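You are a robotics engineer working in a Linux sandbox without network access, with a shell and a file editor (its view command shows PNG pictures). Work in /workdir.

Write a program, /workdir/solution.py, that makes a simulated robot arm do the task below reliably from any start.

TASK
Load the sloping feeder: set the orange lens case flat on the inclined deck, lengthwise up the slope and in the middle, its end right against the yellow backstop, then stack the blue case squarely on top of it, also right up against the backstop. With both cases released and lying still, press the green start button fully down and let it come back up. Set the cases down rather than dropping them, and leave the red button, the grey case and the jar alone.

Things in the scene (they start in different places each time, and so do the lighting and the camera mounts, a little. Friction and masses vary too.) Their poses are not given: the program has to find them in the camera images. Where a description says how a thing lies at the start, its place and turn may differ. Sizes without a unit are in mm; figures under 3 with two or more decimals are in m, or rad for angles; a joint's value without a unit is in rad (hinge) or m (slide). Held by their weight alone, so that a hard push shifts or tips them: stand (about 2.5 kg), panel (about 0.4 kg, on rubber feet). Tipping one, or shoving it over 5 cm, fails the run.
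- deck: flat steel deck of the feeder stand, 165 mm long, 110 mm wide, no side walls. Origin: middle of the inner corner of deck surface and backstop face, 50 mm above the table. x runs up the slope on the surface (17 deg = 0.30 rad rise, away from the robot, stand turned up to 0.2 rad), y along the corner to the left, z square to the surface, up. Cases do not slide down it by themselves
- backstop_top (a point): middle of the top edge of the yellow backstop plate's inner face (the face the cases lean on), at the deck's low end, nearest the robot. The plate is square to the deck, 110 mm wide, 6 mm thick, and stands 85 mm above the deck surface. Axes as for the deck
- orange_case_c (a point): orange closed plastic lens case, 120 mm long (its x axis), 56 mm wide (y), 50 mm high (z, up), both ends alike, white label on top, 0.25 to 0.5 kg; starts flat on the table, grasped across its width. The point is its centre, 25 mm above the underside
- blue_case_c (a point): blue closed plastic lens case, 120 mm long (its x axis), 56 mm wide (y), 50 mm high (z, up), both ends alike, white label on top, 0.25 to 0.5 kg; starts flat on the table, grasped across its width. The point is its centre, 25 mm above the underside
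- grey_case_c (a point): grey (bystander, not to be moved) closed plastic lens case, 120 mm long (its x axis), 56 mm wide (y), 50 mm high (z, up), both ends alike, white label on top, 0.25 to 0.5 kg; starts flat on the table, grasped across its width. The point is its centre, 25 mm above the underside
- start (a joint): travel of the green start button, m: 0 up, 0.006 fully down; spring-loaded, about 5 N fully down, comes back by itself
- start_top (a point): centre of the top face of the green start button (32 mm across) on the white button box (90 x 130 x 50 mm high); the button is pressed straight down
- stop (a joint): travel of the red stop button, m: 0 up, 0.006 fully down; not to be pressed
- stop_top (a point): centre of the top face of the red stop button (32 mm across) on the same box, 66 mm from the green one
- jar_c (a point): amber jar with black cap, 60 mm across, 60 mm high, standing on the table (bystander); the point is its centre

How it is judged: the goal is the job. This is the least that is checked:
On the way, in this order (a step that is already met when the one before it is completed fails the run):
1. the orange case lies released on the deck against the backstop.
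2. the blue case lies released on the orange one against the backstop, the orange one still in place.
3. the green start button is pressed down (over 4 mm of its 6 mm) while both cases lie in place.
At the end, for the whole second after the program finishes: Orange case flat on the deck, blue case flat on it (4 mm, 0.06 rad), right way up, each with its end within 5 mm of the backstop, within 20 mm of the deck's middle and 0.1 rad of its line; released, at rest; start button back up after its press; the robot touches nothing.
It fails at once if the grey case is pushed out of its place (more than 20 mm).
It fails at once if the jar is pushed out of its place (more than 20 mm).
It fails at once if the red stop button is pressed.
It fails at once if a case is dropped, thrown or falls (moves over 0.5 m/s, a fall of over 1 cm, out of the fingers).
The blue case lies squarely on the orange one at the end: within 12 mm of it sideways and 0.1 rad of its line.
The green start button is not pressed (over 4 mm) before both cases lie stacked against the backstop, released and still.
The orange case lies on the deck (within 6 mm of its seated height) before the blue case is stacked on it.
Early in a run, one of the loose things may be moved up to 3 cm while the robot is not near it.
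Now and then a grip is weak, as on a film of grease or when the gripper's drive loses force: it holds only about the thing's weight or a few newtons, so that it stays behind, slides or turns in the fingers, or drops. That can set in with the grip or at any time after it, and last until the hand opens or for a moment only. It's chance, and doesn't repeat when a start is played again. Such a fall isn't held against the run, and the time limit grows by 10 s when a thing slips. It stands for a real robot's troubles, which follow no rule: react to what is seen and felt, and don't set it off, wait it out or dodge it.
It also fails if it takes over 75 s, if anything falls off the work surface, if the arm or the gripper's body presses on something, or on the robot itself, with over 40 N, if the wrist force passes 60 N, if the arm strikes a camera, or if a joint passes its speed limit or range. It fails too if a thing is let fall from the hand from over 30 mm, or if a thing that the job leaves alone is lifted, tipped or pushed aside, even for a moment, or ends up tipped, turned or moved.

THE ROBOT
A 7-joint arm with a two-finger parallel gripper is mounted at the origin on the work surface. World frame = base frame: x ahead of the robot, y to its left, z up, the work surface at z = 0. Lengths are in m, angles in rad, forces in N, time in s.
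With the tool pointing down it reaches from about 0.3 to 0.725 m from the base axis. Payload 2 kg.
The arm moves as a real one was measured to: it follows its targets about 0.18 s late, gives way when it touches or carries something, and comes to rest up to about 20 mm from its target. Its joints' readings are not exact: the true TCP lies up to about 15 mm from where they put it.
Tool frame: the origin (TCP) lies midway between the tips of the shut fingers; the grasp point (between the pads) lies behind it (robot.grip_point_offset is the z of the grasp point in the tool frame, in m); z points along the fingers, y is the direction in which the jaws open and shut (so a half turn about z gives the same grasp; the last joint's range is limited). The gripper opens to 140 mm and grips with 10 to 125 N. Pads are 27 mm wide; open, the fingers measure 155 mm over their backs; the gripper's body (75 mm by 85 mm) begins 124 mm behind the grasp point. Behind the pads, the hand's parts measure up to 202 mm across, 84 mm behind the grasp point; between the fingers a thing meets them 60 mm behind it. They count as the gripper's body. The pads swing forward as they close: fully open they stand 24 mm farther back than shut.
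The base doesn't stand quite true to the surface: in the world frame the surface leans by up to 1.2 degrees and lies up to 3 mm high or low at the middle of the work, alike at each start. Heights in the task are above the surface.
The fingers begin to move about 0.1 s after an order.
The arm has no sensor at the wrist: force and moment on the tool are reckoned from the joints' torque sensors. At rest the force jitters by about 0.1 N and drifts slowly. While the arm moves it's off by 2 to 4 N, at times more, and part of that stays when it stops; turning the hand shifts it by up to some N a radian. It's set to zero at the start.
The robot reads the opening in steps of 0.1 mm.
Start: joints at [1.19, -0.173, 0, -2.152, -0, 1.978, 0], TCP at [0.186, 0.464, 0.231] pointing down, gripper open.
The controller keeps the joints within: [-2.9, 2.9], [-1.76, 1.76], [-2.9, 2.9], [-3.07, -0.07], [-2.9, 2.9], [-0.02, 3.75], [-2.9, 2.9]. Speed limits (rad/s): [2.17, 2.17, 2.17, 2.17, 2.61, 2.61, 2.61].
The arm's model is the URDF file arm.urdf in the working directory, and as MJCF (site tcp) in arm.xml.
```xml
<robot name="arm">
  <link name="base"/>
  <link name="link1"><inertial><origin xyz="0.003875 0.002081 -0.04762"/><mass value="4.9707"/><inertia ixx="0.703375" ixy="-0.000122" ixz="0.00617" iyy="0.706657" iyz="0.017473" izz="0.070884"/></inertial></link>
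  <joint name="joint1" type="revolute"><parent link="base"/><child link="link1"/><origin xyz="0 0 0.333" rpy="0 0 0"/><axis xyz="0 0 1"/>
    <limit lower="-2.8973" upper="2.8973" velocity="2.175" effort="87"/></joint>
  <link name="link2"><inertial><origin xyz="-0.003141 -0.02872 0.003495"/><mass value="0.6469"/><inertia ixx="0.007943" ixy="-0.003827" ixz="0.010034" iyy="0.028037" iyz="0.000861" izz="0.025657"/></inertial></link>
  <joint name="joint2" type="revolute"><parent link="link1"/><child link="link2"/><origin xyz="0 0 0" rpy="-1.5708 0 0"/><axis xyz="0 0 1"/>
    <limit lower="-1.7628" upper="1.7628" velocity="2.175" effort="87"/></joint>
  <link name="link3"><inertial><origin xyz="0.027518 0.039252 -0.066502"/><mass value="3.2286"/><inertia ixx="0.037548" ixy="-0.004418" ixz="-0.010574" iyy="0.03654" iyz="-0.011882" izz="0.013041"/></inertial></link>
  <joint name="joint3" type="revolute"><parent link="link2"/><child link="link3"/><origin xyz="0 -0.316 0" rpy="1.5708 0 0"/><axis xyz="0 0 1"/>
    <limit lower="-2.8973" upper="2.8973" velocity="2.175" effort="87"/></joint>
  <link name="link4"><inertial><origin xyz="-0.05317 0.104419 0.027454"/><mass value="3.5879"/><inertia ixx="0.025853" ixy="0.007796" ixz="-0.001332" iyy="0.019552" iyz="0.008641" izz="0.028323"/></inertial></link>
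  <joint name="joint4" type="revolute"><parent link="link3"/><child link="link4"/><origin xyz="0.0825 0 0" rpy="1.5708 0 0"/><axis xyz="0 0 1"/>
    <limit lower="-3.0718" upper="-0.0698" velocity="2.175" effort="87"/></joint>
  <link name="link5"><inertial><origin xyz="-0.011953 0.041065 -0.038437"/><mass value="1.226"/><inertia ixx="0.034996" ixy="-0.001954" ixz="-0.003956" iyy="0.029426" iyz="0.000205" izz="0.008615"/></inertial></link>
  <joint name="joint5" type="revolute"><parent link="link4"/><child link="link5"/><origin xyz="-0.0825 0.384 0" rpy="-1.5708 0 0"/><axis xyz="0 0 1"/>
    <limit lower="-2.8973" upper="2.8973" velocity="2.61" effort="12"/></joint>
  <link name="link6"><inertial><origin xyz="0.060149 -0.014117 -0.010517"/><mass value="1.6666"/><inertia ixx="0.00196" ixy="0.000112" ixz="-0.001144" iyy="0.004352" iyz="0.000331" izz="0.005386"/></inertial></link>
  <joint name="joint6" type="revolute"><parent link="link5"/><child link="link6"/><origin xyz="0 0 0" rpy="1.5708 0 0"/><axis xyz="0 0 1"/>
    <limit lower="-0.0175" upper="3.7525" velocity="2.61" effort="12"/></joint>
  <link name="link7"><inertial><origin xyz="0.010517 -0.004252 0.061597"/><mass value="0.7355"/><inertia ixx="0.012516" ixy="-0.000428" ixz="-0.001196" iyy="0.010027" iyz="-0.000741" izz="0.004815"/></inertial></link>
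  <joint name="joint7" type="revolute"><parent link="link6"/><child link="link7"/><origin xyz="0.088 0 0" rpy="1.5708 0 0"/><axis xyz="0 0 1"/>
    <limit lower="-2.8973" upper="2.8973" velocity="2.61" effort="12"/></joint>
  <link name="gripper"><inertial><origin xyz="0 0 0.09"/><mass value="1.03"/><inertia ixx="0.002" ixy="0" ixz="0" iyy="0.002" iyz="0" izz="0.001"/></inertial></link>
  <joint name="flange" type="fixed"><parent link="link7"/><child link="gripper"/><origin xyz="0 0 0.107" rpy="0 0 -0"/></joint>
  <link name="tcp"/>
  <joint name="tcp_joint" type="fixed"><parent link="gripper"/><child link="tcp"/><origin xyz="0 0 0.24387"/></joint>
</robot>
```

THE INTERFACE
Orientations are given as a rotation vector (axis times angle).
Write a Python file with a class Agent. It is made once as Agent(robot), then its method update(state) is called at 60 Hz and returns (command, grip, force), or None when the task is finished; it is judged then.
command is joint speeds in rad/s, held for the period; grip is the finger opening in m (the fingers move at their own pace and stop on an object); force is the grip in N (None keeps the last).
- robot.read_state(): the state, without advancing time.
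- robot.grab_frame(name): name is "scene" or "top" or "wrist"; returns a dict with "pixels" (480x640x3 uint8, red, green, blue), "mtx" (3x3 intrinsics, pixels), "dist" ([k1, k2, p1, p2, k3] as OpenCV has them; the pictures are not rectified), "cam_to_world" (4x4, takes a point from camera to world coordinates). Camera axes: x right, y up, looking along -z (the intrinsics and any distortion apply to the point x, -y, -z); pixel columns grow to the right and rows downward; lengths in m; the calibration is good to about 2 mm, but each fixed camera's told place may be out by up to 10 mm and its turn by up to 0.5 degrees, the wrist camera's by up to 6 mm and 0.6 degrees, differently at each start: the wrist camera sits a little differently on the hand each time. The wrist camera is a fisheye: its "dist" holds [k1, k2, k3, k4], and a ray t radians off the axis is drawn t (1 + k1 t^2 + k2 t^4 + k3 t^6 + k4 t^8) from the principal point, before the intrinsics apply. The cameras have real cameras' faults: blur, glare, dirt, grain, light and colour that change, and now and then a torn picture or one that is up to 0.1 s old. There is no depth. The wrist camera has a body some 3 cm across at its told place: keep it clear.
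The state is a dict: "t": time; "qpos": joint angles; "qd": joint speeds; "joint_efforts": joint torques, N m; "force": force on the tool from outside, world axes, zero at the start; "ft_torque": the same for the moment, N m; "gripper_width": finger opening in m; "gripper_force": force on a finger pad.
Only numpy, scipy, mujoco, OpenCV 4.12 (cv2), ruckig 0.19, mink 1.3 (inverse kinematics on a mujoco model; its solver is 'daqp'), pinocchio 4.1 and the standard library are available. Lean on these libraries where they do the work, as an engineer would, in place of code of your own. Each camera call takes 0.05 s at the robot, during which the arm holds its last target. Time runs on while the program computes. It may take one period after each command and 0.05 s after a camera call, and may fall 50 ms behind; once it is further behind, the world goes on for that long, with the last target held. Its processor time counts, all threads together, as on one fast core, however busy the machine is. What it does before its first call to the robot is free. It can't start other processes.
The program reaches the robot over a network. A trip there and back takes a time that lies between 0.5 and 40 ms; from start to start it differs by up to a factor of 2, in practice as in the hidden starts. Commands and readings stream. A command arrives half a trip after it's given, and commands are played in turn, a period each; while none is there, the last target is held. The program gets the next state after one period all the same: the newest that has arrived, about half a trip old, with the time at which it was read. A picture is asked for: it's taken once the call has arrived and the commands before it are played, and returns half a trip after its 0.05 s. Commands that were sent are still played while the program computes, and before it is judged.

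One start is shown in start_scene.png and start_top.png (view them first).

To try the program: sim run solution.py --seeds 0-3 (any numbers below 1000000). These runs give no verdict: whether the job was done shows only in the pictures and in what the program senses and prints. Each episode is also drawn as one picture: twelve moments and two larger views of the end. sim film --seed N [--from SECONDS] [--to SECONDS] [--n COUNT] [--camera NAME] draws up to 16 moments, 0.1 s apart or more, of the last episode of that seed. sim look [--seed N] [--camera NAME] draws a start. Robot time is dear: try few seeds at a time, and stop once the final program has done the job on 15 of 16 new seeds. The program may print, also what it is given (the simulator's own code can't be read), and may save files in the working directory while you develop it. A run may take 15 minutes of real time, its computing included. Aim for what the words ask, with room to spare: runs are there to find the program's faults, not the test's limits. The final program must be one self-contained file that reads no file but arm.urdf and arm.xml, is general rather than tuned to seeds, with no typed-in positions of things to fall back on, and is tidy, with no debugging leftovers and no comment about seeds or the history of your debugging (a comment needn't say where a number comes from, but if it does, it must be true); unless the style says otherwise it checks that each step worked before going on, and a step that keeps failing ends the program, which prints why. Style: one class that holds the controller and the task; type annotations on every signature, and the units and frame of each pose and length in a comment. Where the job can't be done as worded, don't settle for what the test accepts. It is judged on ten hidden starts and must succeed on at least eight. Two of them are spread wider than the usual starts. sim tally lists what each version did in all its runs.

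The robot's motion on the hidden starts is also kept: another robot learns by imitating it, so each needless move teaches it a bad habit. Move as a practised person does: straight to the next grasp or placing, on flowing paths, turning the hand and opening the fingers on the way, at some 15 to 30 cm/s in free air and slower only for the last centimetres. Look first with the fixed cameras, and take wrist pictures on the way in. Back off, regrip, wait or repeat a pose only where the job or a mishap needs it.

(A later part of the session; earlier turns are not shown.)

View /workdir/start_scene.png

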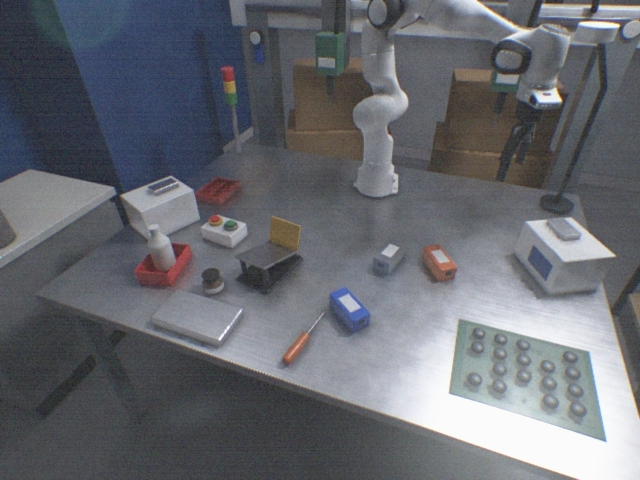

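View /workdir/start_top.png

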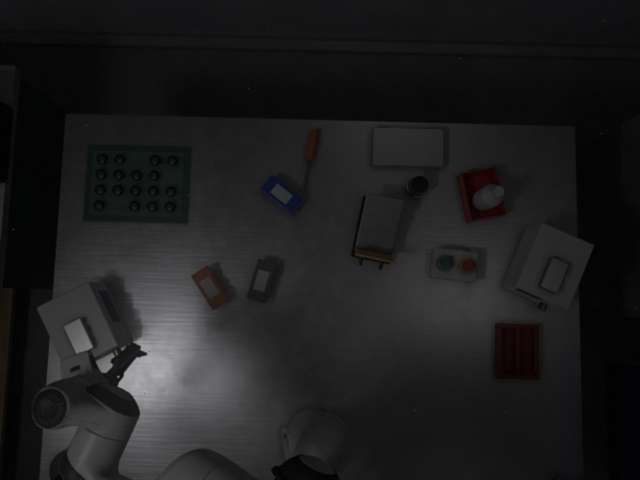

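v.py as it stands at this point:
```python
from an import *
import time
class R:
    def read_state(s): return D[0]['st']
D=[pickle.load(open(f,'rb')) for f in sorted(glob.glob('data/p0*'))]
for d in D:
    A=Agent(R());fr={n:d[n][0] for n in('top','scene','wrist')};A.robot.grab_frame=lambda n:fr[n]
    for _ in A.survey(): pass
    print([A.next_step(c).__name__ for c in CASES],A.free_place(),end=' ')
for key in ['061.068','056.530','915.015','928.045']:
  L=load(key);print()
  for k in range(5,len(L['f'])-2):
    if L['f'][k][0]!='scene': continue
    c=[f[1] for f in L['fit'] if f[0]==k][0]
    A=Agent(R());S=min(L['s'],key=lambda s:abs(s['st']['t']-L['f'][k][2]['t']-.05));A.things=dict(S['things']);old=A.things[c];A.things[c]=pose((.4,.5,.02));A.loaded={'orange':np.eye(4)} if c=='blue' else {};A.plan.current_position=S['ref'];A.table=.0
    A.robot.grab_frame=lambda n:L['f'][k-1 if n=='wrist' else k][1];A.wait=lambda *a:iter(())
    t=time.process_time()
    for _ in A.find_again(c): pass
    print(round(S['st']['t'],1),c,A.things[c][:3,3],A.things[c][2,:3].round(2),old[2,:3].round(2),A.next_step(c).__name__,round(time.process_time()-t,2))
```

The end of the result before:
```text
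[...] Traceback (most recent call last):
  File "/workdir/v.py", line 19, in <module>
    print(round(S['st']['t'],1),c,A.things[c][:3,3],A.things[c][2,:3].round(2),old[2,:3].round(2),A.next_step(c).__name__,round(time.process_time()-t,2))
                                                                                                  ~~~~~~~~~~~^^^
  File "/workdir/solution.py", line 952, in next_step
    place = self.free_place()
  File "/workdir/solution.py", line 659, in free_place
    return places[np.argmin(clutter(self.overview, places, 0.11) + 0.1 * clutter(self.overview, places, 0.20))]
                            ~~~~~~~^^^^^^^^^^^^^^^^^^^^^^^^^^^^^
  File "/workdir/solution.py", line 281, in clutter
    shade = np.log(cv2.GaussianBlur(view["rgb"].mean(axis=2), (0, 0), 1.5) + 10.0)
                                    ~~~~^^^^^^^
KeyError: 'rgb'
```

```bash
cd /workdir; wc solution.py; grep -c "def " solution.py; sed -i "s/A.table=.0$/A.table=.0;A.overview=make_view(L['f'][0][1])/" v.py; OMP_NUM_THREADS=1 python v.py | tail -n +2
```

```text
  970  6885 56676 solution.py
78
5.7 orange [ 0.5895 -0.0618  0.0256] [-0.01  1.   -0.  ] [0. 1. 0.] fetch 1.0
12.8 orange [0.332  0.2563 0.0279] [-0.01  1.   -0.03] [-0.01 -1.    0.04] turn_over 0.59
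16.6 orange [0.3326 0.2528 0.0262] [ 0.   -1.   -0.02] [0.01 1.   0.01] turn_over 0.71
17.2 orange [0.3326 0.253  0.026 ] [ 0.02 -1.   -0.01] [0.02 1.   0.01] turn_over 0.64
25.4 orange [0.3254 0.2493 0.021 ] [ 0.02  0.04 -1.  ] [ 0.02  0.04 -1.  ] turn_over 0.87
34.3 orange [0.3169 0.2478 0.0273] [ 0.01  0.03 -1.  ] [0.03 1.   0.02] turn_over 0.72
42.5 orange [0.3145 0.2416 0.0204] [ 0.04 -0.01  1.  ] [ 0.04 -0.01  1.  ] load 0.57
56.0 blue [0.5471 0.1565 0.0235] [-0.04  0.02  1.  ] [-0.04  0.01  1.  ] load 0.74

4.7 orange [0.5728 0.1062 0.0239] [-0.03 -0.02  1.  ] [-0.03 -0.02  1.  ] load 0.58
8.7 orange [0.6637 0.0349 0.03  ] [ 0.14 -0.99 -0.03] [ 0.08 -0.05 -1.  ] fetch 0.99
15.4 orange [0.3831 0.0273 0.0209] [-0.01  0.   -1.  ] [-0.01  0.01 -1.  ] fetch 0.96
22.6 orange [0.38   0.0226 0.0278] [0.04 1.   0.03] [0.04 1.   0.03] fetch 1.26
30.7 orange [0.3719 0.0233 0.024 ] [ 0.03 -0.    1.  ] [ 0.04 -0.    1.  ] load 0.66
44.0 blue [0.6649 0.2046 0.0259] [-0.03  0.01  1.  ] [-0.03  0.    1.  ] load 0.31
44.8 orange [ 0.6084 -0.1341  0.0995] [0.33 0.13 0.93] [0.31 0.95 0.03] load 0.67

6.3 orange [ 0.5213 -0.1267  0.0249] [ 0.04 -0.03  1.  ] [ 0.01 -0.03  1.  ] load 0.87
19.6 blue [ 0.487  -0.0799  0.0235] [ 0.01 -0.02  1.  ] [ 0.02 -0.01  1.  ] load 0.27
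20.4 orange [ 0.4863 -0.2489  0.0951] [ 0.31 -0.02  0.95] [ 0.31 -0.01  0.95] load 0.54

6.5 orange [ 0.5809 -0.0101  0.0233] [0.01 0.04 1.  ] [-0.03  0.    1.  ] fetch 0.72
8.7 orange [ 0.5829 -0.0093  0.0241] [-0.03  0.02  1.  ] [-0.02  0.02  1.  ] fetch 0.64
11.1 orange [ 0.5831 -0.0093  0.0241] [-0.02  0.01  1.  ] [-0.01  0.01  1.  ] fetch 0.82
13.3 orange [ 0.5828 -0.0091  0.0246] [-0.02  0.02  1.  ] [-0.01  0.02  1.  ] fetch 0.88
26.9 blue [0.6068 0.0163 0.0294] [-0.01 -0.04  1.  ] [-0.01 -0.04  1.  ] load 0.44
```

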